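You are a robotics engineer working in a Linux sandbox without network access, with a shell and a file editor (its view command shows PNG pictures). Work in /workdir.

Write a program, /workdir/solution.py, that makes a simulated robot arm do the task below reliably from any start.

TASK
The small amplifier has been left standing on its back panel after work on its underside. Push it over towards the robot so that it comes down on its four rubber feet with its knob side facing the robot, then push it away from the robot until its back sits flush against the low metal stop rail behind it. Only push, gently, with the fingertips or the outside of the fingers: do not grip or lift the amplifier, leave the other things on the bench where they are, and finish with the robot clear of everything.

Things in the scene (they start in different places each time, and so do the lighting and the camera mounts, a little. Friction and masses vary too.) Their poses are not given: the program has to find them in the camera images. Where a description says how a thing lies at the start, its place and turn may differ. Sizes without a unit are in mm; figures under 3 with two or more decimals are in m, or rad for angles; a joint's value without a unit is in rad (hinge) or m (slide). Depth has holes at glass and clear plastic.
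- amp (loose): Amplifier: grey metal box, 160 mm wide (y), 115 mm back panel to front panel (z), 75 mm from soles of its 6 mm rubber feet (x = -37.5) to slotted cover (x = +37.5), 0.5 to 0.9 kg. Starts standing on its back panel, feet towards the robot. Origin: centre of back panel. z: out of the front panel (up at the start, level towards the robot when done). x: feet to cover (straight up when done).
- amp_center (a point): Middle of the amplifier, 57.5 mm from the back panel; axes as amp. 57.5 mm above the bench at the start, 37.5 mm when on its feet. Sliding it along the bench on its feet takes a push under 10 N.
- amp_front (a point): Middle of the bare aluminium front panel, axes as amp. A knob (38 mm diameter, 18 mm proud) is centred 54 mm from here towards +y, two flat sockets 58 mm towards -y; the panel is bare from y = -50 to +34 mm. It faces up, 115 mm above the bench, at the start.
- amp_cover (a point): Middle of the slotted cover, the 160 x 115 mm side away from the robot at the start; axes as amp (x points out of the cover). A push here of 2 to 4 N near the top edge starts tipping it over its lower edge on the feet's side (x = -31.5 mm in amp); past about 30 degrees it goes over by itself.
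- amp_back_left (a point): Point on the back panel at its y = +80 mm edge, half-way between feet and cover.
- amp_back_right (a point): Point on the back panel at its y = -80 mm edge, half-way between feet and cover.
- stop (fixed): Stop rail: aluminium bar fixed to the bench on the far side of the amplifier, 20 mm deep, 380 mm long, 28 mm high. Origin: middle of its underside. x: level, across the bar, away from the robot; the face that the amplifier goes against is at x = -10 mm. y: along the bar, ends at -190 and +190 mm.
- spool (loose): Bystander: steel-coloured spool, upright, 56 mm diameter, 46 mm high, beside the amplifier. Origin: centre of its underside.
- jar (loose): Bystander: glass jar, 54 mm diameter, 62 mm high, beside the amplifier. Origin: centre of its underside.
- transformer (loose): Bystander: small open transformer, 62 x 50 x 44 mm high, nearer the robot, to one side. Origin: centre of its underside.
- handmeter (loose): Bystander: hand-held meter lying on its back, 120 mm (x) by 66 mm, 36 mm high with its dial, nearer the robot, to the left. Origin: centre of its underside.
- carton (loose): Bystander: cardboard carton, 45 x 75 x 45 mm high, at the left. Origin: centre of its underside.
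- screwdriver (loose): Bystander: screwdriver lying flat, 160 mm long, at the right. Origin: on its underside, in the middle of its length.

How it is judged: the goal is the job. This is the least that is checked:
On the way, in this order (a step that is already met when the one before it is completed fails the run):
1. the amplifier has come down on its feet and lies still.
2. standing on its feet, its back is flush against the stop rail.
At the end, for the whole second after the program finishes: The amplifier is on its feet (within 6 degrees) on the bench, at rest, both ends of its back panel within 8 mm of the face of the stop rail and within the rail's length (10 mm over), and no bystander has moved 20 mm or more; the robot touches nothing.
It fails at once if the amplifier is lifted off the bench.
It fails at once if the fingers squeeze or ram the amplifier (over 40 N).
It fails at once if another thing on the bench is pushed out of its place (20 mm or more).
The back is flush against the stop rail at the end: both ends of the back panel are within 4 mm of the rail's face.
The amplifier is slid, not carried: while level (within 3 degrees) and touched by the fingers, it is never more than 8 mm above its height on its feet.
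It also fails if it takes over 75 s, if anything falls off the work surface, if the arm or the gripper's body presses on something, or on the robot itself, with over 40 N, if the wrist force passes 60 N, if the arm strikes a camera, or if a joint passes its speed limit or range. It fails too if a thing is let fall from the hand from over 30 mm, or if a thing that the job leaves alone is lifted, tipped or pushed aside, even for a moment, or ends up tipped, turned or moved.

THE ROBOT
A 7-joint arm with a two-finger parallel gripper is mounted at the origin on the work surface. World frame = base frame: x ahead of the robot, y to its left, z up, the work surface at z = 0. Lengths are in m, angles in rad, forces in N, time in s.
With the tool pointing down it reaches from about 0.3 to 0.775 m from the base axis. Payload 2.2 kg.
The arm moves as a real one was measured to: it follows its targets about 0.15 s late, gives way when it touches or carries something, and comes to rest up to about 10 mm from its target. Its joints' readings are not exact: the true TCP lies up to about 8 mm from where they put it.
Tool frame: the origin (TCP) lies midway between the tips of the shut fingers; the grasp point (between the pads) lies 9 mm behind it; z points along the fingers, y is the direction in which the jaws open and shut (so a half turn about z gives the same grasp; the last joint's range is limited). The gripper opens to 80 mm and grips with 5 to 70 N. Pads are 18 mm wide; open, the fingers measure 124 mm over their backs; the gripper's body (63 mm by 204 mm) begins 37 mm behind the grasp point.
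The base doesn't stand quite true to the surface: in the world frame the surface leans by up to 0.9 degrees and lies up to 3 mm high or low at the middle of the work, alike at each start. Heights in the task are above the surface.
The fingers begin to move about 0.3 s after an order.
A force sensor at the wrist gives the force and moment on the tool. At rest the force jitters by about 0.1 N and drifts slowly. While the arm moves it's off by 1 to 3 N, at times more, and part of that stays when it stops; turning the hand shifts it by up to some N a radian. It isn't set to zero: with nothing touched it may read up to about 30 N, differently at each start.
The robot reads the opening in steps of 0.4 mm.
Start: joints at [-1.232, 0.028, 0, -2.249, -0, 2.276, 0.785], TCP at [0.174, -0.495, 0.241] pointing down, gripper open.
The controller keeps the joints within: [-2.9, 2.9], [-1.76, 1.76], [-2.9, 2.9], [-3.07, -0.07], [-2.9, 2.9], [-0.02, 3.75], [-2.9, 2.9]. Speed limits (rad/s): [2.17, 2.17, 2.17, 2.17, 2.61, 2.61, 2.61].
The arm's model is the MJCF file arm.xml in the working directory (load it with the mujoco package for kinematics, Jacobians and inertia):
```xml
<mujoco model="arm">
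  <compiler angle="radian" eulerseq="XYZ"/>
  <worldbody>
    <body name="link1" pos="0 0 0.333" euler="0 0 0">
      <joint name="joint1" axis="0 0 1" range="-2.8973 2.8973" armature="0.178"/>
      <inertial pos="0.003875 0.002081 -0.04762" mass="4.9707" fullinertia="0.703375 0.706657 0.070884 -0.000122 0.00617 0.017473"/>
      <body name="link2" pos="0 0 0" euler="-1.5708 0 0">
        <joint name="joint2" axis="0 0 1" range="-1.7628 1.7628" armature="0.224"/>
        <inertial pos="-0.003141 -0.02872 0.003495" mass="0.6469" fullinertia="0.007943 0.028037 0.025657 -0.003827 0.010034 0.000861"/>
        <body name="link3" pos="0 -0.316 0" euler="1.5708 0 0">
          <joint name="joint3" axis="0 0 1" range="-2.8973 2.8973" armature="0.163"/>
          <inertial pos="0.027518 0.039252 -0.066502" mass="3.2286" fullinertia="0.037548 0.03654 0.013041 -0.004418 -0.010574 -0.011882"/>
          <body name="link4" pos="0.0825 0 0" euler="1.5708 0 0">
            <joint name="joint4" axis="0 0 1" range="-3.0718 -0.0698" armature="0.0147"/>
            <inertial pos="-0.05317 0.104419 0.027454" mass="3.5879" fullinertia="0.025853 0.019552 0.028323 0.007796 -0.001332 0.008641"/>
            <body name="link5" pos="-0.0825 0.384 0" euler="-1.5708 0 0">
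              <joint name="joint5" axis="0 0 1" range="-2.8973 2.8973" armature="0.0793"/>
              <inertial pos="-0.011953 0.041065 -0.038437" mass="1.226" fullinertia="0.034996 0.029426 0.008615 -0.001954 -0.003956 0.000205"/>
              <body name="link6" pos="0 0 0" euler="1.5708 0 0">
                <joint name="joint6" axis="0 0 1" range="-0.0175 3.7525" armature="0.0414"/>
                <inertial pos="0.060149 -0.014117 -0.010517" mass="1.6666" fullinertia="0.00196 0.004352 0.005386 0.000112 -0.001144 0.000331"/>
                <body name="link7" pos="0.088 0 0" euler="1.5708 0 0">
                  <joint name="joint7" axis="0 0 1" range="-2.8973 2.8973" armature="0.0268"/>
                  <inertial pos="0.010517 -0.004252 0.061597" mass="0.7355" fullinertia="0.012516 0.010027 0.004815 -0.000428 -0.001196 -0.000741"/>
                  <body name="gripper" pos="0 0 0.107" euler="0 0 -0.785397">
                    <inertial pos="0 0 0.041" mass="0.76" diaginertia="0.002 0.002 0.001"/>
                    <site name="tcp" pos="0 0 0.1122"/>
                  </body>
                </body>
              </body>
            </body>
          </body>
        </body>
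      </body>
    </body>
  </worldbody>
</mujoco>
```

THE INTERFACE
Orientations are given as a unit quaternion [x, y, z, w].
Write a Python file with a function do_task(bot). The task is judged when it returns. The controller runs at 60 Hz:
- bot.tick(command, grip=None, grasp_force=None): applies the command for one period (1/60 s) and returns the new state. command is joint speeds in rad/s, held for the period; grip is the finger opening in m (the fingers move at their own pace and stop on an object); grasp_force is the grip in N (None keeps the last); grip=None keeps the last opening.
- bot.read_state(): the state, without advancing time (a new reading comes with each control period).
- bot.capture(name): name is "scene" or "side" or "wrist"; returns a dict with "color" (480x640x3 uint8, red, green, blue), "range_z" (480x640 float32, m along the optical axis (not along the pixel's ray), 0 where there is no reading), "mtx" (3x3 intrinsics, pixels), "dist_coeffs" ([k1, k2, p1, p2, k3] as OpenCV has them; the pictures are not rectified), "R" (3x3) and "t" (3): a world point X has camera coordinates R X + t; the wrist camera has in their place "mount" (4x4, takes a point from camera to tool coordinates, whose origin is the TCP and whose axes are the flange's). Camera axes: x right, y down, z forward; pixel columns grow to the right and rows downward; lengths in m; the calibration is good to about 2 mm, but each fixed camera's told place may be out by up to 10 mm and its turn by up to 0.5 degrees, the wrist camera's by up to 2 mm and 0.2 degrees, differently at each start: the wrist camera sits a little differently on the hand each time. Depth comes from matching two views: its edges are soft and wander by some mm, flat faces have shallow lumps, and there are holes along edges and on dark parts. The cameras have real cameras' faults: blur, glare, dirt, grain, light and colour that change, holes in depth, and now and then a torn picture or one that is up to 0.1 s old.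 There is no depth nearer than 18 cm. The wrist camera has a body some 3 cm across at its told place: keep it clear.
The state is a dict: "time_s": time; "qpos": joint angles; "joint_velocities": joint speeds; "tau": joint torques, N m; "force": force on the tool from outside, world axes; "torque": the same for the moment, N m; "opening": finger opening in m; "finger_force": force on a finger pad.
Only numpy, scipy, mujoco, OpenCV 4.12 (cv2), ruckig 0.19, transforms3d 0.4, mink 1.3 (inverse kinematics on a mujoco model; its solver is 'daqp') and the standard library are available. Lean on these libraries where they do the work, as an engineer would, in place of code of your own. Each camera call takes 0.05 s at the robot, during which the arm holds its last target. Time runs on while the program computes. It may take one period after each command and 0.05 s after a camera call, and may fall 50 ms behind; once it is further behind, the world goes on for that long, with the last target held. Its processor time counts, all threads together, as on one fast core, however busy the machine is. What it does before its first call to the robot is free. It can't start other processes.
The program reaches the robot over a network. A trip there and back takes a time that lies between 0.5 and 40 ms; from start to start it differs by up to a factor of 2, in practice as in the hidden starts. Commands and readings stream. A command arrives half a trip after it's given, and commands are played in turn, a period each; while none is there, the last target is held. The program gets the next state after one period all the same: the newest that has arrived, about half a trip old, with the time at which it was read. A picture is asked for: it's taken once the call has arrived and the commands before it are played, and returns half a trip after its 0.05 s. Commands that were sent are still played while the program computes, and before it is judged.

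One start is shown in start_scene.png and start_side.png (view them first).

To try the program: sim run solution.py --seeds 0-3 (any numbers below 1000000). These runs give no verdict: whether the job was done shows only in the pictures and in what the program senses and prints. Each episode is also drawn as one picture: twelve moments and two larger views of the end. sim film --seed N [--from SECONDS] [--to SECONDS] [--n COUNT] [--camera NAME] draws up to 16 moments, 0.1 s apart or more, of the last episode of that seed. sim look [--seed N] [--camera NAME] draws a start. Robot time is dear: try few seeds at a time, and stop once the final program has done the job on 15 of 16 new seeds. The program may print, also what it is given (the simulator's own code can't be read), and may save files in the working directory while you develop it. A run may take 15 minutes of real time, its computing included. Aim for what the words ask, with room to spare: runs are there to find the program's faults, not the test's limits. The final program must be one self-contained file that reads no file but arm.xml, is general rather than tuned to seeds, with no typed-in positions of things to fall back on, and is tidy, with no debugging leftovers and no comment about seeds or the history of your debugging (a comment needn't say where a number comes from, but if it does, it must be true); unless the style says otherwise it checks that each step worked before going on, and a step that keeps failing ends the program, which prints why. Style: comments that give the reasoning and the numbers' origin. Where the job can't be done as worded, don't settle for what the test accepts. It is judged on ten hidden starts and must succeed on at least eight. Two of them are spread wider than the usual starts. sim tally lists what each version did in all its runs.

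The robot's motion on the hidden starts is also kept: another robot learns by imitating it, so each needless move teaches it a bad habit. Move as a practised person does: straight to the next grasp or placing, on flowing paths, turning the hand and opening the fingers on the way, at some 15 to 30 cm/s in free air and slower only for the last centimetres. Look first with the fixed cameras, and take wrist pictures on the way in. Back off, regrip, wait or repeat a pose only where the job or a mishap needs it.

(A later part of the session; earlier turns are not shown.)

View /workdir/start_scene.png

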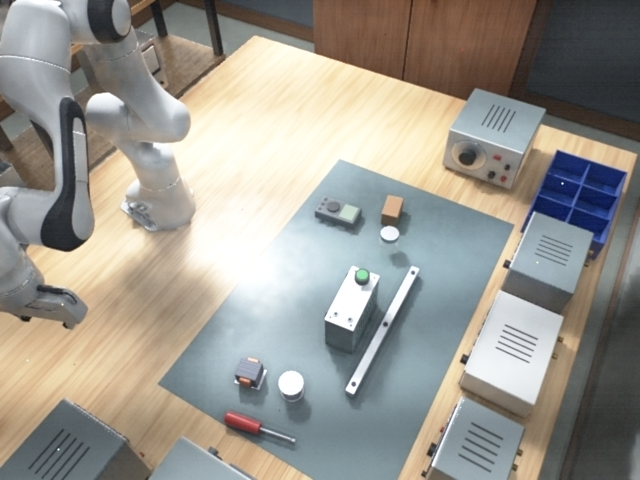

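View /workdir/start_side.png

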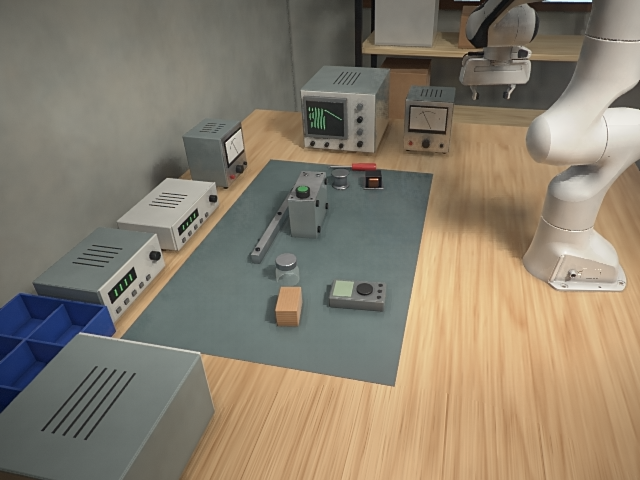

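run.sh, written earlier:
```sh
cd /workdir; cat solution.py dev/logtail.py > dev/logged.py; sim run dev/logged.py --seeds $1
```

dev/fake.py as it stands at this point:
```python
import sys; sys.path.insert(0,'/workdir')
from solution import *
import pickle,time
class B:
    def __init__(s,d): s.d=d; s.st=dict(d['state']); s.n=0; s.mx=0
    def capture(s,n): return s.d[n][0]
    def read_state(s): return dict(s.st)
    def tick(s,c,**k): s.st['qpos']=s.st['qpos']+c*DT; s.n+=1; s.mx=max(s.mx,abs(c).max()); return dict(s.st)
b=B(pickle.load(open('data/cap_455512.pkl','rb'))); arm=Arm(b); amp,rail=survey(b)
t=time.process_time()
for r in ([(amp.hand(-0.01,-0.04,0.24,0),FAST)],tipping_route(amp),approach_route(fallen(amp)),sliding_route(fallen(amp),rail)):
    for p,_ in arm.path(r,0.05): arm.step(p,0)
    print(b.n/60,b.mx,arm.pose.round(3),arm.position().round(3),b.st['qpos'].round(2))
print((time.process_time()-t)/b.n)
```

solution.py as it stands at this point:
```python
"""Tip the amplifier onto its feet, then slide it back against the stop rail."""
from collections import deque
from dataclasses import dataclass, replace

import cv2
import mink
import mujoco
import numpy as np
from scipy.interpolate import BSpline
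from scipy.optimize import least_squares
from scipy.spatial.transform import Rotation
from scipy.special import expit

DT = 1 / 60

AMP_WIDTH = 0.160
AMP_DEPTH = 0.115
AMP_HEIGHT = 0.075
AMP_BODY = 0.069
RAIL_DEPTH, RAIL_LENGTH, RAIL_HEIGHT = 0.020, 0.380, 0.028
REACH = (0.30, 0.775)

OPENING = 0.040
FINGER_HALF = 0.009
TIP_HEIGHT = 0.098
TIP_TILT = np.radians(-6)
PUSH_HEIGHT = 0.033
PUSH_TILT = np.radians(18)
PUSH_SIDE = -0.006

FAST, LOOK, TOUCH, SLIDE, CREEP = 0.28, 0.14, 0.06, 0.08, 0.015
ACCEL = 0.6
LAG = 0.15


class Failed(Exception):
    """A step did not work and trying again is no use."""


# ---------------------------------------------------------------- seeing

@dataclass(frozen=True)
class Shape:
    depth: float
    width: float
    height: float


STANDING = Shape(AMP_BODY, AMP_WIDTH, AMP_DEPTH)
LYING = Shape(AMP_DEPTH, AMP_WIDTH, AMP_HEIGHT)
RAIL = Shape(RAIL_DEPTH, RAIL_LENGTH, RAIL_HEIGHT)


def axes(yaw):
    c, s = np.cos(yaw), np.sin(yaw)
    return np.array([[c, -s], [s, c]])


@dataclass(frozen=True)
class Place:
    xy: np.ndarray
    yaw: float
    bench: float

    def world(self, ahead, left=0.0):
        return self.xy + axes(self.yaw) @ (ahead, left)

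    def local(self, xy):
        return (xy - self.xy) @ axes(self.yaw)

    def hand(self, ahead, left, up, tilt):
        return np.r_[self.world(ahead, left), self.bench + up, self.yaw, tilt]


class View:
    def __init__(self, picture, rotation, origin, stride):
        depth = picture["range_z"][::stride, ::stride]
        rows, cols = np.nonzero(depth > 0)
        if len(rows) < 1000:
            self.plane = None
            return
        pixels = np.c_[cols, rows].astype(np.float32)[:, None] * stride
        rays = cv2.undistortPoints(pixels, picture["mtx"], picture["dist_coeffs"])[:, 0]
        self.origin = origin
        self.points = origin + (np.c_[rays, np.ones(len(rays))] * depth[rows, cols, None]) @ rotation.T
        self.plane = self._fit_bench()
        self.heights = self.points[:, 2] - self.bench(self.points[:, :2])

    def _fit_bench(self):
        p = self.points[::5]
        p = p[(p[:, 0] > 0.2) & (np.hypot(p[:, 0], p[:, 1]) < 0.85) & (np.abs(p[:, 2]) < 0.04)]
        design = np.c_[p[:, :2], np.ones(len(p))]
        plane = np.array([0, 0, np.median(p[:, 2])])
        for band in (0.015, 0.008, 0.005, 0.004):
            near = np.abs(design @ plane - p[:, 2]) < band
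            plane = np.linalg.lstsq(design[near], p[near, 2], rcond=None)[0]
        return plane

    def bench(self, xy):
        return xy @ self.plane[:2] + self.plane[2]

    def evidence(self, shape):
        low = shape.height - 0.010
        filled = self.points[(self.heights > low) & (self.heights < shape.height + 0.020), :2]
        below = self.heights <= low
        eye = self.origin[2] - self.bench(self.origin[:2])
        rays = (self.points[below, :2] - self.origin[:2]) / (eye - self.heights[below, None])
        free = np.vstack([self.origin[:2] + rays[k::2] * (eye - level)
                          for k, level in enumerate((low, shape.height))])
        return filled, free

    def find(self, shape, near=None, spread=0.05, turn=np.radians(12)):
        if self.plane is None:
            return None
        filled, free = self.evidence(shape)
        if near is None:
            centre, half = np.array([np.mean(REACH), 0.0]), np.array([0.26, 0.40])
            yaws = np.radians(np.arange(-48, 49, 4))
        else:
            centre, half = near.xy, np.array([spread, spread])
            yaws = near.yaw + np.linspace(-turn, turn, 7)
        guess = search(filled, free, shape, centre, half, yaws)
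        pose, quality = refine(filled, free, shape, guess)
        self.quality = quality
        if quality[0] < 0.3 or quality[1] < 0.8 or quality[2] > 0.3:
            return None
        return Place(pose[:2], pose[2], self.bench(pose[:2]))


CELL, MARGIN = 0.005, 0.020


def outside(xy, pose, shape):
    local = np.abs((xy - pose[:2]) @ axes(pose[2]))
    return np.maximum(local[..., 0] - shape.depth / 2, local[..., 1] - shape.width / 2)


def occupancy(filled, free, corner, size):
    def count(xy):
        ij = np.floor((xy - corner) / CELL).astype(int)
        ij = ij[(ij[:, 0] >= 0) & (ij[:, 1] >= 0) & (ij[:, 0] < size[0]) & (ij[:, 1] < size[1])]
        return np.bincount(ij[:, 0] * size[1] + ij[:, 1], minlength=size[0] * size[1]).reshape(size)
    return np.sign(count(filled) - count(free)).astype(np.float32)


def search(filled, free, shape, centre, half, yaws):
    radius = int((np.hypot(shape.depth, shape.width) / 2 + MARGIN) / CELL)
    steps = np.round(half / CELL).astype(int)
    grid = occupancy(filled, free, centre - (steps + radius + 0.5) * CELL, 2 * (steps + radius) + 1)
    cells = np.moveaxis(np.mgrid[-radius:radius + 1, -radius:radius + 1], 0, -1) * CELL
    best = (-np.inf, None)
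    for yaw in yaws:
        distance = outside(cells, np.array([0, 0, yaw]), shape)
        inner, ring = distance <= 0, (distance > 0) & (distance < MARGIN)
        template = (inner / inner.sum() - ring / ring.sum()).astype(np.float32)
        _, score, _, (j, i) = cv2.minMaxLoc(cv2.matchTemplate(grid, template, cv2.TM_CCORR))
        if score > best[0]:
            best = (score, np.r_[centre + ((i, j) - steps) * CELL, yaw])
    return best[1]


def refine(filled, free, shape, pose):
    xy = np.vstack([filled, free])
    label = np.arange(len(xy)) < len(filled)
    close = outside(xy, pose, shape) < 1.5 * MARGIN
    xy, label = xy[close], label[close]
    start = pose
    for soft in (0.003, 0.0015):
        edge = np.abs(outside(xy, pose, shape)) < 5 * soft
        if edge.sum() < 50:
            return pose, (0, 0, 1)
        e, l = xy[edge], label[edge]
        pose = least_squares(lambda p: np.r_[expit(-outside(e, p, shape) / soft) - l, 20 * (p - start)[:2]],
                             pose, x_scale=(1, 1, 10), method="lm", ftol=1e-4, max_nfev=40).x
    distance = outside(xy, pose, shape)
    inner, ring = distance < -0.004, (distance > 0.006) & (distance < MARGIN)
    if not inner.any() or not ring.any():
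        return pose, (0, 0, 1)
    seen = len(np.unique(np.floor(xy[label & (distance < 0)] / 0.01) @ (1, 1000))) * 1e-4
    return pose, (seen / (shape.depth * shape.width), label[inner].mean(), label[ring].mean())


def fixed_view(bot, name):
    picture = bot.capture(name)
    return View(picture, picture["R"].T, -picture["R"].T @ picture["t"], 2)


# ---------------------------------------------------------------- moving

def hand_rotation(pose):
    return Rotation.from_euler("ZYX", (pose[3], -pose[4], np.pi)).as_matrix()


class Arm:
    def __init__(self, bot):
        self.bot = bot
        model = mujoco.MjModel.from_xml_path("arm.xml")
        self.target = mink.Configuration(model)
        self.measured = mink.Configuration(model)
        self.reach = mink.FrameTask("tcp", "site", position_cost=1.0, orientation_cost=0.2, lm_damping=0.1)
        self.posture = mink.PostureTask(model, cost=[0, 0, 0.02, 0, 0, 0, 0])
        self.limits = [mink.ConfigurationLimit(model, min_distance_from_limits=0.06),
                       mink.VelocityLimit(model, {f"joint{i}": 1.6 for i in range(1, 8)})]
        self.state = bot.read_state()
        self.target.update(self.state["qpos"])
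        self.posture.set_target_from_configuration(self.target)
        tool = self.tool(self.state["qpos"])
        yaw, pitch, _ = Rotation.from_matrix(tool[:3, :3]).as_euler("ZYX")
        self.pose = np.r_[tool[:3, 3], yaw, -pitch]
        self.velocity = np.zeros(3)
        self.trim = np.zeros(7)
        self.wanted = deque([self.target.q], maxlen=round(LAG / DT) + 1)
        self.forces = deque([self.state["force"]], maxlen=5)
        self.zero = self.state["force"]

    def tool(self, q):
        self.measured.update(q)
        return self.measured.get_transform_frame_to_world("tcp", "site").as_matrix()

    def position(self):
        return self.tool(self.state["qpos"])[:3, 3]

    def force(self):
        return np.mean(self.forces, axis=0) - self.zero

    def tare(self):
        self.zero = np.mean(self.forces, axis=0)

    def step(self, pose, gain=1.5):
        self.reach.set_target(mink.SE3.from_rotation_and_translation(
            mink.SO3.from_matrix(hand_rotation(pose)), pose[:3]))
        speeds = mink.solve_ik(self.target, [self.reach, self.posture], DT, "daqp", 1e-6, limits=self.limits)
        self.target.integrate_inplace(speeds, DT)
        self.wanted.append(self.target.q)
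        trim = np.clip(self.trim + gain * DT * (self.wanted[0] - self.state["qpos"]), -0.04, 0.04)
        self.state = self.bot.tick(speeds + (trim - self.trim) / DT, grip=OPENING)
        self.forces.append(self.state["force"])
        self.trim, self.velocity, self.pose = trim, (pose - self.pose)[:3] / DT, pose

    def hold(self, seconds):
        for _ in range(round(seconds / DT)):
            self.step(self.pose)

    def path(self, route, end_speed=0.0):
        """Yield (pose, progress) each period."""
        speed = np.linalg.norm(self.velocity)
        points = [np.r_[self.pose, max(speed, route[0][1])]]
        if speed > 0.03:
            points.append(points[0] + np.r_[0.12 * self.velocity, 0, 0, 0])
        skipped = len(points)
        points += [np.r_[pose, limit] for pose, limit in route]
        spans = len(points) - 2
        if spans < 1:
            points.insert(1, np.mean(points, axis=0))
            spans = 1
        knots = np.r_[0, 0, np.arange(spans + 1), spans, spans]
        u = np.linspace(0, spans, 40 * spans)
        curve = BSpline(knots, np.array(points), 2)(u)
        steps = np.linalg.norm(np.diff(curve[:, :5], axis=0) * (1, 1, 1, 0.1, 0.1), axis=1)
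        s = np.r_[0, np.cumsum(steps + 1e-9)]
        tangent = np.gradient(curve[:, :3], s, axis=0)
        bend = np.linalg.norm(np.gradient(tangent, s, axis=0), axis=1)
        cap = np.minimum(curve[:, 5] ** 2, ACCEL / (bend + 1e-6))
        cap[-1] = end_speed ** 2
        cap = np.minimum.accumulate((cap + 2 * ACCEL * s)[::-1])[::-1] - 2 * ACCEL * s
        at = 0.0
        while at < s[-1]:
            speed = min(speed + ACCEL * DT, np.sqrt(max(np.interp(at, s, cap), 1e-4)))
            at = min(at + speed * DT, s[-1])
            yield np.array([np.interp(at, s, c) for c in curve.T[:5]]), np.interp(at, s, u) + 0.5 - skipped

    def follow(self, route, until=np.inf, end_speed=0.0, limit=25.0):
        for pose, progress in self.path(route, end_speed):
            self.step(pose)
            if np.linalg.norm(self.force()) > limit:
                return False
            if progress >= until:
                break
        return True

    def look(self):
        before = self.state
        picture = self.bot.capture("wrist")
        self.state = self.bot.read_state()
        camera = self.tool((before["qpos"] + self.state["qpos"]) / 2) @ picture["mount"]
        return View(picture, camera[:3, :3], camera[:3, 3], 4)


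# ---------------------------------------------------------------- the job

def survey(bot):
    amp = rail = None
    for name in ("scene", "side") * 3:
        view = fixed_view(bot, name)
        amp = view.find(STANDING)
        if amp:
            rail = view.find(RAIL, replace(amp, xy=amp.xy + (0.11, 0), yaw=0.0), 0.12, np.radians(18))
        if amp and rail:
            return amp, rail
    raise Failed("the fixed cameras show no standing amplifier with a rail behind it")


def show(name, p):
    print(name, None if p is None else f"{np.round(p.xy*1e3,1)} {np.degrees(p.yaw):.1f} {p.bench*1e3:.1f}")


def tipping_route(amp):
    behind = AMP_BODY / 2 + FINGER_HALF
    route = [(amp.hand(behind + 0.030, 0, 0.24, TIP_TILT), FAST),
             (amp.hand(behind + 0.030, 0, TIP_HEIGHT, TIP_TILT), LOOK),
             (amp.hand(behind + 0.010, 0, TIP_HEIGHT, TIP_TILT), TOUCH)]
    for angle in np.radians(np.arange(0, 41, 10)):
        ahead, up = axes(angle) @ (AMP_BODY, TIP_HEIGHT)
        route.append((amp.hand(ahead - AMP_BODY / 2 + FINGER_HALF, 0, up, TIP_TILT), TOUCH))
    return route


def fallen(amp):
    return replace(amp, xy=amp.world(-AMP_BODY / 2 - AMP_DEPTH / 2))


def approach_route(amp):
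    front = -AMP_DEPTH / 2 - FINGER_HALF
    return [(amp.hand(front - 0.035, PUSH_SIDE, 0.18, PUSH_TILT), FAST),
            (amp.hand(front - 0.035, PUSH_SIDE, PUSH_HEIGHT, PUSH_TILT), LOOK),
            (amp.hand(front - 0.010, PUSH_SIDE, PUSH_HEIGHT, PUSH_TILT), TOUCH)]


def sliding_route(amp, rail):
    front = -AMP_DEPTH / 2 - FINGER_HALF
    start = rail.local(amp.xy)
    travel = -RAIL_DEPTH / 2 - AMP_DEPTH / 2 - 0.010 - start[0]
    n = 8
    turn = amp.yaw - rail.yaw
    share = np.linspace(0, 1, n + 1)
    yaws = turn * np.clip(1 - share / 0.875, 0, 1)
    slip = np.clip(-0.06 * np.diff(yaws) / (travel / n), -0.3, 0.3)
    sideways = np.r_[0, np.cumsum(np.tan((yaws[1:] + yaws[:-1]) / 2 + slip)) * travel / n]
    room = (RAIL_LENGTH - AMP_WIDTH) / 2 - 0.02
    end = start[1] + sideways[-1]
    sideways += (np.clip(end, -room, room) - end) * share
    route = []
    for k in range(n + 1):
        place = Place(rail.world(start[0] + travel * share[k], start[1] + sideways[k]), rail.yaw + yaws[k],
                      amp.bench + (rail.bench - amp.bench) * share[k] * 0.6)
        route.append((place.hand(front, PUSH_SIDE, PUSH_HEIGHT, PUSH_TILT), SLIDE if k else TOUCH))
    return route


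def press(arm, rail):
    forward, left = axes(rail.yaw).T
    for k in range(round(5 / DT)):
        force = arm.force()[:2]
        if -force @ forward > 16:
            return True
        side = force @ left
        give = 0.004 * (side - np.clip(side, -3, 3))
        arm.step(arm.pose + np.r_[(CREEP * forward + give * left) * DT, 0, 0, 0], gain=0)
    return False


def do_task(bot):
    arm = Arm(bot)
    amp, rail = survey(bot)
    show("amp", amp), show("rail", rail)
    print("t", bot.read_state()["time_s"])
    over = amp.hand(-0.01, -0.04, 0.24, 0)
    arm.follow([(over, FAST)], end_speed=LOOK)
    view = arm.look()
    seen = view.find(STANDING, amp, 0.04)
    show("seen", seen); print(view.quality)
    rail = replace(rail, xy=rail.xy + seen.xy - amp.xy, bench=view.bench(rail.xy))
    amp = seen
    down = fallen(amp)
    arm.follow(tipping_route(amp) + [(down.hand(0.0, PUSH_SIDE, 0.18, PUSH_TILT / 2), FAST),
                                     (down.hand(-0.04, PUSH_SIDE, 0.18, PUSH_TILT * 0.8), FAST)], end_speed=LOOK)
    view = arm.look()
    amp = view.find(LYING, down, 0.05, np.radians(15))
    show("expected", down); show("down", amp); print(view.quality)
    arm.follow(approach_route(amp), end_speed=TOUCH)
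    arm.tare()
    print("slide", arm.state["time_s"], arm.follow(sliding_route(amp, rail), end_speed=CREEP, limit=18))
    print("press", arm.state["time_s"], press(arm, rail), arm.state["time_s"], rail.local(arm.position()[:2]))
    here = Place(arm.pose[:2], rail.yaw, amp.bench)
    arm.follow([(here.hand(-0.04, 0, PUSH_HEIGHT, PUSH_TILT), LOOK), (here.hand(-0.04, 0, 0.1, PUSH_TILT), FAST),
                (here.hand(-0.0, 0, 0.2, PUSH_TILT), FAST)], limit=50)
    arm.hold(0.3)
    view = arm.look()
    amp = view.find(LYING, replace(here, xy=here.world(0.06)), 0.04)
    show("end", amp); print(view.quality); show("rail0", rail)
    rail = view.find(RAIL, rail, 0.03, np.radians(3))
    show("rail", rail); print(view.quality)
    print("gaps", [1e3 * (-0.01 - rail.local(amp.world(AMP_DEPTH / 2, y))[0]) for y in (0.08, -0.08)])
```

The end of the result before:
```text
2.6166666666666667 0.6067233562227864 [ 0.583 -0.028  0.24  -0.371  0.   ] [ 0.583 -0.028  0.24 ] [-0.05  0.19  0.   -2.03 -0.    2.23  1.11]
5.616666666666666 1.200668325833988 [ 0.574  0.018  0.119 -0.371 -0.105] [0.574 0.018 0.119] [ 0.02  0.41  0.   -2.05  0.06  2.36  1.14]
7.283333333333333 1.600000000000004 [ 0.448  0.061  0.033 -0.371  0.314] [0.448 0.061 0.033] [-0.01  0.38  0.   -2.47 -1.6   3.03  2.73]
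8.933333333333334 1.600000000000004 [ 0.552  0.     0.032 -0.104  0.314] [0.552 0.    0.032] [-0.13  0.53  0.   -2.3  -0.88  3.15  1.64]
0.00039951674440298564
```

```bash
cd /workdir; sed -i 's/cost=\[0, 0, 0.02, 0, 0, 0, 0\]/cost=[0, 0, 0.002, 0, 0.01, 0, 0]/' solution.py
cat > dev/fake.py <<'E'
import sys; sys.path.insert(0,'/workdir')
from solution import *
import pickle,time
class B:
    def __init__(s,d): s.d=d; s.st=dict(d['state']); s.n=0; s.mx=0
    def capture(s,n): return s.d[n][0]
    def read_state(s): return dict(s.st)
    def tick(s,c,**k): s.st['qpos']=s.st['qpos']+c*DT; s.n+=1; s.mx=max(s.mx,abs(c).max()); return dict(s.st)
d=pickle.load(open('data/cap_455512.pkl','rb'))
for x,y,a,ra in((.607,0,-21,-6),(.53,.15,-30,-5),(.53,-.15,30,5),(.69,.15,-30,0),(.69,-.1,0,0),(.53,0,0,0)):
  b=B(d); arm=Arm(b); amp=Place(np.array([x,y]),np.radians(a),0); rail=Place(np.array([x+.11,y]),np.radians(ra),0)
  print(x,y,a)
  for r in ([(amp.hand(-0.01,-0.04,0.24,0),FAST)],tipping_route(amp)+[(fallen(amp).hand(-0.04, PUSH_SIDE, 0.18, PUSH_TILT * 0.8), FAST)],approach_route(fallen(amp)),sliding_route(fallen(amp),rail)):
    b.mx=0; e=0; er=0
    for p,_ in arm.path(r,0.05):
        arm.step(p,0); T=arm.tool(b.st['qpos']); e=max(e,np.linalg.norm(T[:3,3]-p[:3])); er=max(er,Rotation.from_matrix(T[:3,:3].T@hand_rotation(p)).magnitude())
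    print(f'  {b.n/60:.1f} vmax {b.mx:.2f} err {e*1e3:.1f}mm {np.degrees(er):.2f}deg',b.st['qpos'].round(2))
E
python dev/fake.py
```

```text
0.607 0 -21
  2.6 vmax 0.61 err 0.0mm 0.00deg [-0.06  0.19  0.   -2.03 -0.    2.22  1.09]
  6.5 vmax 1.60 err 0.1mm 0.12deg [ 0.25 -0.03 -0.17 -2.59 -0.31  2.77  1.51]
  7.8 vmax 1.60 err 10.3mm 4.79deg [ 0.18  0.38 -0.2  -2.49 -1.43  3.1   2.58]
  9.7 vmax 1.60 err 1.9mm 1.38deg [ 0.06  0.55 -0.07 -2.32 -0.    3.17  0.9 ]
0.53 0.15 -30
  2.9 vmax 0.72 err 0.0mm 0.00deg [ 0.24  0.    0.   -2.28 -0.    2.29  1.54]
  6.8 vmax 1.60 err 0.1mm 0.13deg [ 0.55 -0.06 -0.05 -2.58 -0.44  2.61  2.18]
  8.1 vmax 1.60 err 2.5mm 1.82deg [ 0.81  0.35 -0.29 -2.54 -0.98  2.94  2.8 ]
  10.2 vmax 1.60 err 0.7mm 0.54deg [ 0.6   0.48 -0.29 -2.5   0.    3.25  1.23]
0.53 -0.15 30
  2.2 vmax 0.53 err 0.0mm 0.00deg [-0.34  0.16  0.   -2.07 -0.    2.24 -0.08]
  6.1 vmax 1.60 err 0.1mm 0.12deg [-0.67 -0.03  0.15 -2.55  0.44  2.6  -0.62]
  7.5 vmax 1.60 err 1.5mm 0.58deg [-0.95  0.38  0.4  -2.53  0.82  2.96 -1.12]
  9.5 vmax 1.60 err 0.5mm 0.44deg [-0.64  0.49  0.31 -2.49 -0.    3.24  0.31]
0.69 0.15 -30
  3.2 vmax 0.83 err 0.0mm 0.00deg [ 0.18  0.45  0.   -1.65 -0.    2.1   1.49]
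  7.2 vmax 1.60 err 0.1mm 0.02deg [ 0.94  0.35 -0.57 -2.11 -0.03  2.56  1.75]
  8.5 vmax 1.22 err 0.0mm 0.01deg [ 0.94  0.64 -0.47 -2.18 -0.01  2.91  1.88]
  10.8 vmax 0.49 err 0.0mm 0.00deg [ 0.3   0.71 -0.11 -1.96 -0.    2.97  1.02]
0.69 -0.1 0
  2.6 vmax 0.80 err 0.0mm 0.00deg [-0.2   0.52  0.   -1.54 -0.    2.06  0.58]
  6.5 vmax 1.60 err 0.4mm 0.10deg [-0.44  0.17  0.24 -2.34  0.02  2.75  0.56]
  7.9 vmax 1.41 err 0.1mm 0.04deg [-0.39  0.49  0.17 -2.44 -0.    3.24  0.53]
  9.7 vmax 0.31 err 0.0mm 0.00deg [-0.26  0.71  0.09 -1.97  0.    2.98  0.59]
0.53 0 0
  2.5 vmax 0.63 err 0.0mm 0.00deg [-0.08  0.02  0.   -2.26 -0.    2.28  0.71]
  6.3 vmax 0.92 err 0.0mm 0.00deg [-0.   -0.28 -0.01 -2.89  0.    2.86  0.77]
  7.7 vmax 1.60 err 14.8mm 4.34deg [-0.06  0.33  0.04 -2.95  0.01  3.59  0.75]
  9.5 vmax 0.99 err 0.0mm 0.00deg [-0.03  0.44  0.01 -2.56 -0.    3.32  0.77]
```

```bash
cd /workdir; python - <<'E'
s=open('solution.py').read()
s=s.replace('cost=[0, 0, 0.002, 0, 0.01, 0, 0]','cost=[0, 0, 0.05, 0, 0.05, 0, 0]')
s=s.replace('''    return Rotation.from_euler("ZYX", (pose[3], -pose[4], np.pi)).as_matrix()''','''    bearing = np.arctan2(pose[1], pose[0])
    return Rotation.from_euler("ZYZ", (bearing, -pose[4], pose[3] - bearing)).as_matrix() * (1, -1, -1)''')
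s=s.replace('''        yaw, pitch, _ = Rotation.from_matrix(tool[:3, :3]).as_euler("ZYX")
        self.pose = np.r_[tool[:3, 3], yaw, -pitch]''','''        self.pose = np.r_[tool[:3, 3], np.arctan2(tool[1, 0], tool[0, 0]), 0.0]''')
s=s.replace('PUSH_HEIGHT = 0.033','PUSH_HEIGHT = 0.035').replace('PUSH_TILT = np.radians(18)','PUSH_TILT = np.radians(10)').replace('0.28, 0.14','0.26, 0.14')
s=s.replace('''def approach_route(amp):
    front = -AMP_DEPTH / 2 - FINGER_HALF
    return [(amp.hand(front - 0.035, PUSH_SIDE, 0.18, PUSH_TILT), FAST),
            (amp.hand(front - 0.035, PUSH_SIDE, PUSH_HEIGHT, PUSH_TILT), LOOK),
            (amp.hand(front - 0.010, PUSH_SIDE, PUSH_HEIGHT, PUSH_TILT), TOUCH)]
''','''def at_panel(amp, gap=0.0, rise=0.0):
    pose = amp.hand(-AMP_DEPTH / 2 - FINGER_HALF - gap, PUSH_SIDE, PUSH_HEIGHT + rise, PUSH_TILT)
    pose[2] += abs(hand_rotation(pose)[2, 1]) * AMP_WIDTH / 2
    return pose


def approach_route(amp):
    return [(at_panel(amp, 0.035, 0.10), FAST), (at_panel(amp, 0.035), LOOK), (at_panel(amp, 0.010), TOUCH)]
''')
s=s.replace('''def sliding_route(amp, rail):
    front = -AMP_DEPTH / 2 - FINGER_HALF
''','''def sliding_route(amp, rail):
''').replace('place.hand(front, PUSH_SIDE, PUSH_HEIGHT, PUSH_TILT)','at_panel(place)')
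s=s.replace('''(down.hand(0.0, PUSH_SIDE, 0.18, PUSH_TILT / 2), FAST),''','''(down.hand(0.0, PUSH_SIDE, 0.185, PUSH_TILT / 2), FAST),''').replace('down.hand(-0.04, PUSH_SIDE, 0.18, PUSH_TILT * 0.8)','down.hand(-0.04, PUSH_SIDE, 0.185, PUSH_TILT * 0.8)')
s=s.replace('here.hand(-0.0, 0, 0.2, PUSH_TILT)','here.hand(0.03, 0, 0.2, PUSH_TILT)').replace('here.hand(-0.04, 0, PUSH_HEIGHT','here.hand(-0.03, 0, PUSH_HEIGHT').replace('here.hand(-0.04, 0, 0.1,','here.hand(-0.03, 0, 0.12,')
open('solution.py','w').write(s)
E
python dev/fake.py; bash dev/run.sh 2
```

```text
0.607 0 -21
  2.7 vmax 0.56 err 0.0mm 0.00deg [-0.06  0.19  0.   -2.03 -0.    2.22  1.09]
  6.7 vmax 1.19 err 0.0mm 0.00deg [ 0.09 -0.02  0.   -2.54 -0.    2.66  1.24]
  7.9 vmax 0.85 err 0.0mm 0.00deg [ 0.12  0.32  0.   -2.64 -0.    3.14  1.27]
  9.8 vmax 0.28 err 0.0mm 0.00deg [-0.02  0.53  0.   -2.24 -0.    2.94  0.87]
0.53 0.15 -30
  3.0 vmax 0.67 err 0.0mm 0.00deg [ 0.24  0.    0.   -2.28 -0.    2.29  1.54]
  7.0 vmax 0.98 err 0.0mm 0.00deg [ 0.47 -0.07  0.   -2.61 -0.    2.68  1.78]
  8.2 vmax 0.78 err 0.0mm 0.00deg [ 0.54  0.3   0.   -2.67 -0.    3.14  1.85]
  10.2 vmax 0.41 err 0.0mm 0.00deg [ 0.26  0.42  0.   -2.45 -0.    3.04  1.14]
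0.53 -0.15 30
  2.3 vmax 0.50 err 0.0mm 0.00deg [-0.34  0.16  0.   -2.07 -0.    2.24 -0.08]
  6.2 vmax 0.58 err 0.0mm 0.00deg [-0.49 -0.04  0.   -2.58 -0.    2.67 -0.22]
  7.3 vmax 0.76 err 0.0mm 0.00deg [-0.55  0.31  0.   -2.64 -0.    3.12 -0.29]
  9.3 vmax 0.42 err 0.0mm 0.00deg [-0.28  0.43  0.   -2.44 -0.    3.04  0.41]
0.69 0.15 -30
  3.4 vmax 0.79 err 0.0mm 0.00deg [ 0.18  0.45  0.   -1.65 -0.    2.1   1.49]
  7.3 vmax 1.60 err 0.5mm 0.16deg [ 0.35  0.3   0.   -2.1  -0.    2.54  1.66]
  8.5 vmax 0.59 err 0.0mm 0.00deg [ 0.4   0.53  0.   -2.19 -0.    2.9   1.71]
  10.7 vmax 0.40 err 0.0mm 0.00deg [ 0.19  0.71  0.   -1.87 -0.    2.75  0.98]
0.69 -0.1 0
  2.8 vmax 0.75 err 0.0mm 0.00deg [-0.2   0.52  0.   -1.54 -0.    2.06  0.58]
  6.8 vmax 1.60 err 0.1mm 0.01deg [-0.19  0.19  0.   -2.26 -0.    2.59  0.6 ]
  7.9 vmax 0.80 err 0.0mm 0.00deg [-0.2   0.46  0.   -2.38 -0.    3.01  0.58]
  9.7 vmax 0.33 err 0.0mm 0.00deg [-0.16  0.7   0.   -1.88 -0.    2.76  0.63]
0.53 0 0
  2.6 vmax 0.58 err 0.0mm 0.00deg [-0.08  0.02  0.   -2.26 -0.    2.28  0.71]
  6.5 vmax 0.93 err 0.0mm 0.00deg [-0.02 -0.26  0.   -2.81  0.    2.7   0.77]
  7.7 vmax 1.10 err 3.1mm 0.84deg [-0.02  0.24  0.   -2.9   0.    3.32  0.77]
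  9.5 vmax 0.26 err 0.0mm 0.00deg [-0.01  0.41  0.   -2.5  -0.    3.08  0.77]
seed 2: ran (14.84 s, 0.1 s of it while the program computed)
  peaks (forces smoothed over 0.04 s; joint_speed as a share of its limit): {'wrist_N': 19.32, 'joint_speed': 0.46}
  printed:
    amp [607.    5.3] -21.3 -0.0
    rail [694.4 -20.6] -6.0 -1.2
    t 0.075
    seen [614.7  -4.4] -20.4 -1.4
    (1.1775362318840579, np.float64(1.0), np.float64(0.0))
    expected [528.4  27.6] -20.4 -1.4
    down [522.7  32.5] -20.2 -0.1
    (1.1413043478260871, np.float64(1.0), np.float64(0.0))
    slide 7.95 True
    press 9.6833 True 11.6 [-0.13287464  0.00706398]
    end [631.8  -8.6] -5.1 -0.6
    (1.1413043478260871, np.float64(1.0), np.float64(0.0))
    rail0 [702.1 -30.3] -6.0 -1.1
    rail [704.1 -31.3] -5.1 -0.1
    (1.342105263157895, np.float64(1.0), np.float64(0.0))
    gaps [np.float64(6.482494028802599), np.float64(6.650277417579476)]
    T 13.2917
    log 455512
seed 2 drawn, picture: /workdir/pics/film_7_2.png
1 run
```

View /workdir/pics/film_7_2.png

```bash
cd /workdir; cat > dev/an.py <<'E'
import sys; sys.path.insert(0,'/workdir')
from solution import *
import pickle
d=pickle.load(open(f'data/run_{sys.argv[1]}.pkl','rb'))
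class B:
    def read_state(s): return d['ticks'][0]
a=Arm(B()); T=d['ticks']
np.set_printoptions(suppress=True,linewidth=200,precision=1,floatmode='fixed')
step=int(sys.argv[2]) if len(sys.argv)>2 else 9
t0=float(sys.argv[3]) if len(sys.argv)>3 else 0
t1=float(sys.argv[4]) if len(sys.argv)>4 else 99
for i in range(9,len(T),step):
    k=T[i]
    if not t0<k['time_s']<t1: continue
    M=a.tool(k['qpos']); ref=T[i-9]['pose']
    rv=Rotation.from_matrix(M[:3,:3]@hand_rotation(ref).T).as_rotvec(degrees=True)
    print(f"{k['time_s']:.2f}",k['pose'][:3]*1e3,'err',(M[:3,3]-ref[:3])*1e3,rv,'F',k['force']-k['zero'],f"{k['opening']*1e3:.0f}")
for c in d['caps']: print(c['name'],c['before']['time_s'],c['after']['time_s'],c['i'], T[min(c['i'],len(T)-1)]['time_s'])
w=[c['pic'] for c in d['caps'] if c['name']=='wrist']
cv2.imwrite('pics/a.png',np.vstack([np.hstack([c['color'][...,::-1] for c in w]),np.hstack([cv2.applyColorMap(np.clip((c['range_z']-.15)*1000,0,255).astype(np.uint8),cv2.COLORMAP_TURBO) for c in w])]))
E
python dev/an.py 455512
```

View /workdir/pics/a.png

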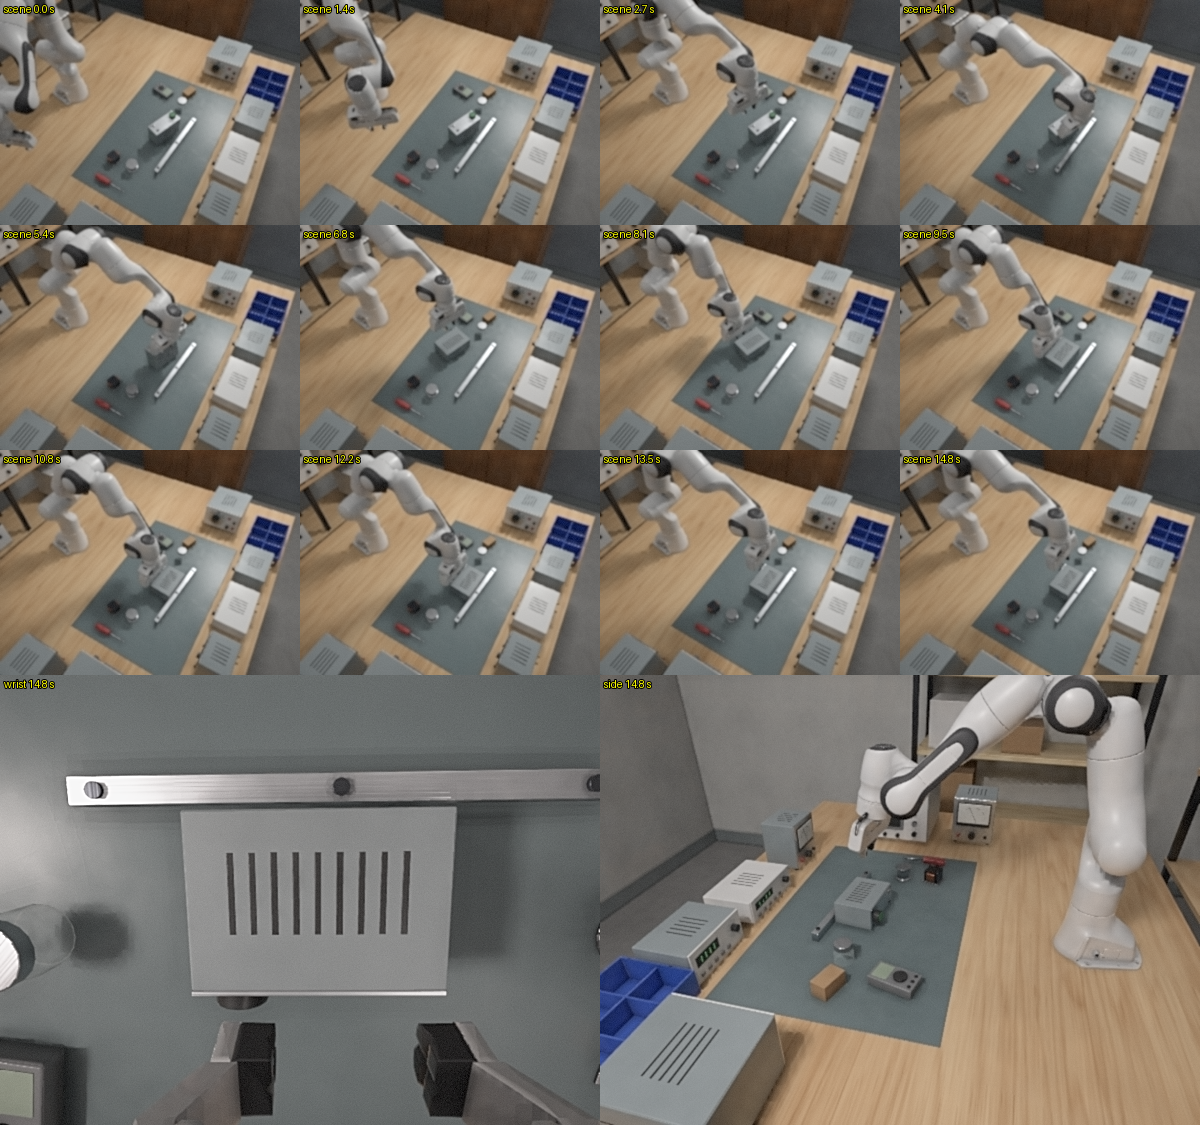

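```text
0.24 [ 179.2 -489.0  240.8] err [-0.0  0.0 -0.0] [ 0.1  0.0 -0.0] F [ 0.0 -0.0 -0.0] 80
0.39 [ 192.9 -473.3  240.8] err [-1.9 -3.4 -1.1] [ 0.2  0.1 -0.2] F [-0.9 -0.6 -0.3] 80
0.54 [ 215.3 -447.8  240.7] err [-1.2 -7.8 -4.9] [0.7 0.3 0.0] F [ 0.1 -0.8 -0.1] 72
0.69 [ 240.8 -418.7  240.7] err [ 1.8 -8.7 -6.3] [1.2 0.6 0.1] F [ 0.4 -0.1 -0.7] 57
0.84 [ 266.3 -389.7  240.6] err [ 5.1 -3.3 -4.1] [1.2 0.8 0.3] F [ 1.1  0.1 -0.0] 43
0.99 [ 291.7 -360.6  240.6] err [ 4.0  3.0 -1.4] [1.1 0.9 0.4] F [0.5 0.9 1.2] 40
1.14 [ 317.2 -331.6  240.5] err [ 1.6  6.3 -0.3] [0.7 0.8 0.5] F [-0.5 -0.9  1.3] 40
1.29 [ 342.7 -302.5  240.5] err [ 0.3  7.7 -0.1] [0.3 0.5 0.6] F [ 0.9 -1.8  0.2] 40
1.44 [ 368.1 -273.5  240.4] err [0.3 8.3 0.5] [-0.1  0.2  0.7] F [-0.1  0.4 -1.4] 40
1.59 [ 393.6 -244.5  240.4] err [-0.9  8.4  1.0] [-0.3 -0.1  0.6] F [ 0.6  1.9 -0.1] 40
1.74 [ 419.1 -215.4  240.3] err [-5.2  7.9  2.0] [-0.5 -0.5  0.3] F [-0.3 -0.8 -0.6] 40
1.89 [ 444.6 -186.4  240.3] err [-9.0  7.0  5.3] [-0.6 -1.0  0.0] F [-0.3  0.0  1.6] 40
2.04 [ 470.0 -157.3  240.2] err [-9.5  5.1  6.8] [-0.6 -1.3 -0.2] F [-0.1 -0.4  0.6] 40
2.19 [ 495.5 -128.3  240.2] err [-7.6  2.7  5.1] [-0.5 -1.4 -0.4] F [-0.2  1.3  0.1] 40
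2.34 [521.0 -99.2 240.1] err [-4.2  0.9  2.3] [-0.4 -1.6 -0.5] F [ 0.2  0.1 -0.1] 40
2.49 [546.4 -70.2 240.1] err [-0.5  0.1  0.0] [-0.4 -1.9 -0.5] F [-0.5 -0.1 -0.1] 40
2.64 [570.5 -42.8 240.0] err [ 1.4  0.3 -1.5] [-0.3 -2.0 -0.4] F [-0.2 -0.6 -0.7] 40
2.89 [584.9 -27.0 240.0] err [13.2 16.4 -5.1] [-0.1 -1.0  1.2] F [-0.2  2.4 -0.2] 40
3.04 [601.3 -24.2 239.8] err [ 5.7  4.8 -9.9] [-0.2 -0.1  0.1] F [ 0.3  0.0 -0.4] 40
3.19 [631.2 -25.3 239.4] err [-2.3 -1.4 -5.7] [-0.3 -0.4 -0.3] F [-1.2 -0.6 -0.2] 40
3.34 [657.0 -27.6 234.6] err [-10.9  -0.9   1.3] [-0.4 -1.3 -0.5] F [ 0.8 -0.4  2.1] 40
3.49 [673.3 -29.0 218.5] err [-11.6   0.6  -2.1] [-0.5 -0.8 -0.7] F [-0.2  0.3  1.2] 40
3.64 [682.3 -29.8 189.1] err [-8.8  1.4 -9.7] [-0.6  0.1 -0.8] F [ 0.4 -1.4  1.1] 40
3.79 [683.5 -29.9 158.2] err [ -7.7   1.9 -10.0] [-0.7  1.1 -0.6] F [0.1 0.3 0.5] 40
3.94 [682.7 -29.6 131.2] err [ -9.5   1.5 -11.6] [-0.6  2.9 -0.4] F [ 1.4  0.9 -0.1] 40
4.09 [680.3 -28.7 108.4] err [ -8.3   0.0 -11.5] [-0.6  3.2 -0.2] F [ 0.7 -0.7 -1.0] 40
4.24 [675.0 -26.8  96.8] err [-3.9 -1.3 -9.6] [-0.6  2.7 -0.1] F [ 0.4 -0.2 -0.3] 40
4.39 [665.3 -23.2  96.6] err [  0.7  -2.5 -12.0] [-0.6  2.1 -0.0] F [-0.4 -0.4 -1.2] 40
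4.54 [656.6 -20.0  97.2] err [  8.3  -2.5 -15.4] [-0.4  1.5  0.2] F [-0.1 -0.1 -0.2] 40
4.69 [648.9 -17.1 100.7] err [ 10.1  -1.5 -13.0] [-0.1  1.1  0.4] F [ 0.2 -0.3  0.5] 40
4.84 [641.5 -14.3 105.0] err [ 8.0 -0.9 -8.6] [0.1 0.9 0.6] F [ 0.5  1.2 -0.2] 40
4.99 [633.8 -11.5 108.8] err [ 5.9 -0.9 -4.9] [0.2 0.3 0.8] F [ 1.7 -0.3 -2.1] 40
5.14 [625.9  -8.6 112.0] err [ 5.3 -0.9 -1.5] [ 0.3 -0.2  1.0] F [ 0.8 -0.9 -1.2] 40
5.29 [617.8  -5.6 114.5] err [ 6.5 -1.3  3.7] [ 0.4 -0.7  1.0] F [ 1.1 -0.1 -1.2] 40
5.44 [609.6  -2.5 116.3] err [ 6.7 -0.7  6.9] [ 0.3 -0.9  0.8] F [ 0.7 -0.4 -0.0] 40
5.59 [601.2   0.6 117.5] err [ 6.1 -0.1  7.5] [ 0.3 -1.0  0.6] F [ 0.2 -0.0  1.0] 40
5.74 [592.8   3.7 118.0] err [5.8 0.2 7.9] [ 0.3 -0.9  0.5] F [ 1.1 -1.1  1.5] 40
5.89 [584.5   6.6 120.4] err [4.9 1.0 7.6] [ 0.2 -0.8  0.4] F [ 0.7 -0.9  0.6] 40
6.04 [576.0   9.1 127.0] err [4.2 2.0 4.5] [ 0.2 -0.6  0.3] F [-0.3  0.8 -0.1] 40
6.19 [565.7  11.9 137.2] err [5.3 1.9 2.1] [ 0.2 -0.3  0.2] F [ 0.0  0.0 -0.5] 40
6.34 [552.7  15.3 152.1] err [6.9 1.3 2.1] [ 0.2 -0.1  0.1] F [ 0.2  1.1 -0.5] 40
6.49 [532.6  21.0 170.2] err [8.3 1.1 1.0] [0.1 0.2 0.1] F [1.0 0.0 0.2] 40
6.64 [503.9  30.5 182.2] err [11.2  0.7 -0.5] [0.1 0.7 0.1] F [-0.3 -1.0 -1.1] 40
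6.88 [484.1  37.7 182.8] err [-7.0  6.9  3.7] [ 0.1 -0.4  0.2] F [-0.8  0.3  1.5] 40
7.03 [464.7  45.5 172.2] err [-4.0  2.7  4.9] [ 0.0 -0.3  0.1] F [-0.1  0.4  1.0] 40
7.18 [442.3  54.8 152.9] err [ 0.4 -1.9  4.5] [-0.1  0.0  0.0] F [ 1.3 -0.8  1.2] 40
7.33 [429.3  60.2 125.7] err [-1.6 -1.0  1.4] [-0.1  0.6  0.1] F [-0.9  0.7 -1.0] 40
7.48 [425.3  61.8  92.9] err [-9.6  1.1  8.9] [-0.0  0.3  0.1] F [-0.3 -0.0  0.6] 40
7.63 [427.5  61.0  65.4] err [-16.4   0.5  16.1] [ 0.1 -0.0  0.0] F [-0.4 -0.1  0.4] 40
7.78 [435.9  58.0  46.7] err [-20.3  -1.3  12.0] [ 0.0  0.4 -0.3] F [-2.2 -0.0 -1.2] 40
7.93 [447.0  53.9  41.2] err [-20.1  -0.6   2.3] [-0.1  0.9 -0.7] F [-1.5 -0.4 -0.9] 40
8.08 [455.3  50.8  41.0] err [-13.9   0.9  -8.9] [-0.2  1.0 -1.2] F [1.3 1.3 0.1] 40
8.23 [463.1  46.1  40.7] err [ -3.3   1.3 -10.1] [-0.1 -0.0 -1.3] F [1.9 1.0 0.5] 40
8.38 [471.8  39.7  40.1] err [-2.0  1.9 -8.0] [-0.0 -0.6 -1.2] F [-1.5  2.9 -1.7] 40
8.53 [481.3  33.1  39.5] err [-4.5  1.9 -7.1] [-0.1 -0.7 -1.2] F [-1.4  3.1 -1.9] 40
8.68 [491.1  26.7  38.9] err [-3.4 -0.4 -4.7] [-0.2 -0.6 -1.0] F [-1.5  2.7 -1.9] 40
8.83 [500.9  20.5  38.3] err [-1.8 -2.7 -2.5] [-0.3 -0.5 -0.8] F [-2.4  1.4 -1.3] 40
8.98 [511.0  14.6  37.7] err [-1.3 -3.4 -1.6] [-0.3 -0.4 -0.5] F [-2.4  1.5 -1.4] 40
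9.13 [521.2   9.0  37.1] err [-1.0 -3.5 -1.3] [-0.3 -0.2 -0.3] F [-2.0  0.7 -2.6] 40
9.28 [531.6   3.7  36.6] err [-0.5 -3.4 -1.1] [-0.2 -0.1 -0.2] F [-1.9  1.0 -1.8] 40
9.43 [542.1  -1.3  36.0] err [-0.1 -3.3 -0.8] [-0.2 -0.1 -0.0] F [-0.9  2.1 -1.1] 40
9.58 [553.7  -4.1  35.7] err [ 0.1 -3.1 -0.7] [-0.2 -0.1  0.0] F [-1.5  0.7 -2.4] 40
9.73 [560.5  -5.0  35.6] err [-0.8 -3.5 -1.0] [-0.2  0.0  0.4] F [-1.8  0.1 -2.2] 40
9.88 [562.7  -5.2  35.6] err [ 1.0 -3.5 -2.1] [-0.2  0.2  0.7] F [-1.5  0.8 -2.3] 40
10.03 [564.9  -5.4  35.6] err [ 1.2 -3.3 -2.9] [-0.2  0.3  0.8] F [-2.9  0.8 -0.8] 40
10.18 [567.2  -5.7  35.6] err [ 0.7 -3.1 -2.7] [-0.2  0.3  0.8] F [-2.6  0.4 -1.8] 40
10.33 [569.4  -5.9  35.6] err [ 0.6 -3.0 -2.9] [-0.2  0.3  0.9] F [-2.5  0.7 -1.4] 40
10.48 [571.7  -6.1  35.6] err [ 0.6 -2.9 -2.8] [-0.2  0.3  0.9] F [-2.8  0.9 -1.7] 40
10.63 [573.9  -6.4  35.6] err [-1.4 -2.9 -2.9] [-0.2  0.6  0.9] F [-6.0  1.0  0.2] 40
10.78 [576.1  -6.6  35.6] err [-3.5 -2.8 -2.8] [-0.2  0.8  1.0] F [-6.8  1.0  0.4] 40
10.93 [578.4  -6.9  35.6] err [-5.7 -2.7 -2.8] [-0.2  1.1  1.0] F [-8.7  1.0  1.1] 40
11.08 [580.6  -7.1  35.6] err [-7.8 -2.5 -2.7] [-0.2  1.4  1.0] F [-10.4   1.1   1.8] 40
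11.23 [582.8  -7.3  35.6] err [-10.0  -2.3  -2.6] [-0.2  1.6  1.1] F [-12.2   1.4   2.4] 40
11.38 [585.1  -7.6  35.6] err [-12.2  -2.1  -2.6] [-0.1  1.9  1.1] F [-13.8   1.3   3.0] 40
11.53 [587.3  -7.8  35.6] err [-14.4  -1.9  -2.5] [-0.1  2.2  1.1] F [-15.5   1.6   3.5] 40
11.68 [585.9  -7.6  35.7] err [-16.6  -1.7  -2.5] [-0.1  2.4  1.1] F [-17.4   1.7   4.1] 40
11.83 [571.9  -6.2  40.0] err [-15.3  -1.8  -2.6] [-0.1  2.6  1.1] F [-15.7   1.2   5.9] 40
11.98 [561.4  -5.1  55.9] err [-1.7 -3.2 -7.1] [-0.1  2.6  1.1] F [-6.7  0.4  3.3] 40
12.13 [559.0  -4.8  83.5] err [  9.1  -3.7 -19.7] [-0.1  1.9  1.1] F [-2.4  1.0 -5.3] 40
12.28 [567.6  -5.7 115.7] err [ 15.0  -2.5 -23.4] [-0.1  0.1  1.2] F [-3.1  0.3 -2.8] 40
12.43 [584.0  -7.4 148.5] err [16.0 -1.4 -9.4] [-0.2 -2.1  1.3] F [2.0 1.3 0.4] 40
12.58 [602.4  -9.4 177.5] err [ 9.4 -0.0  8.2] [-0.2 -3.1  1.2] F [1.7 0.0 0.5] 40
12.73 [614.6 -10.6 194.6] err [ 0.3  0.7 15.9] [-0.2 -2.6  1.0] F [2.9 0.7 2.4] 40
12.88 [618.4 -11.0 199.9] err [-3.1  0.1 16.8] [-0.1 -1.7  0.8] F [2.1 1.7 1.5] 40
13.03 [618.4 -11.0 199.9] err [-3.7 -0.3 16.7] [-0.0 -0.9  0.5] F [1.7 0.9 1.2] 40
scene 0.0 0.075 0 0.0917
wrist 2.7417 2.8417 160 2.8583
wrist 6.725 6.8167 393 6.8333
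wrist 13.15 13.2417 773 13.15
scene 13.2917 13.3833 773 13.15
side 13.3833 13.475 773 13.15
```

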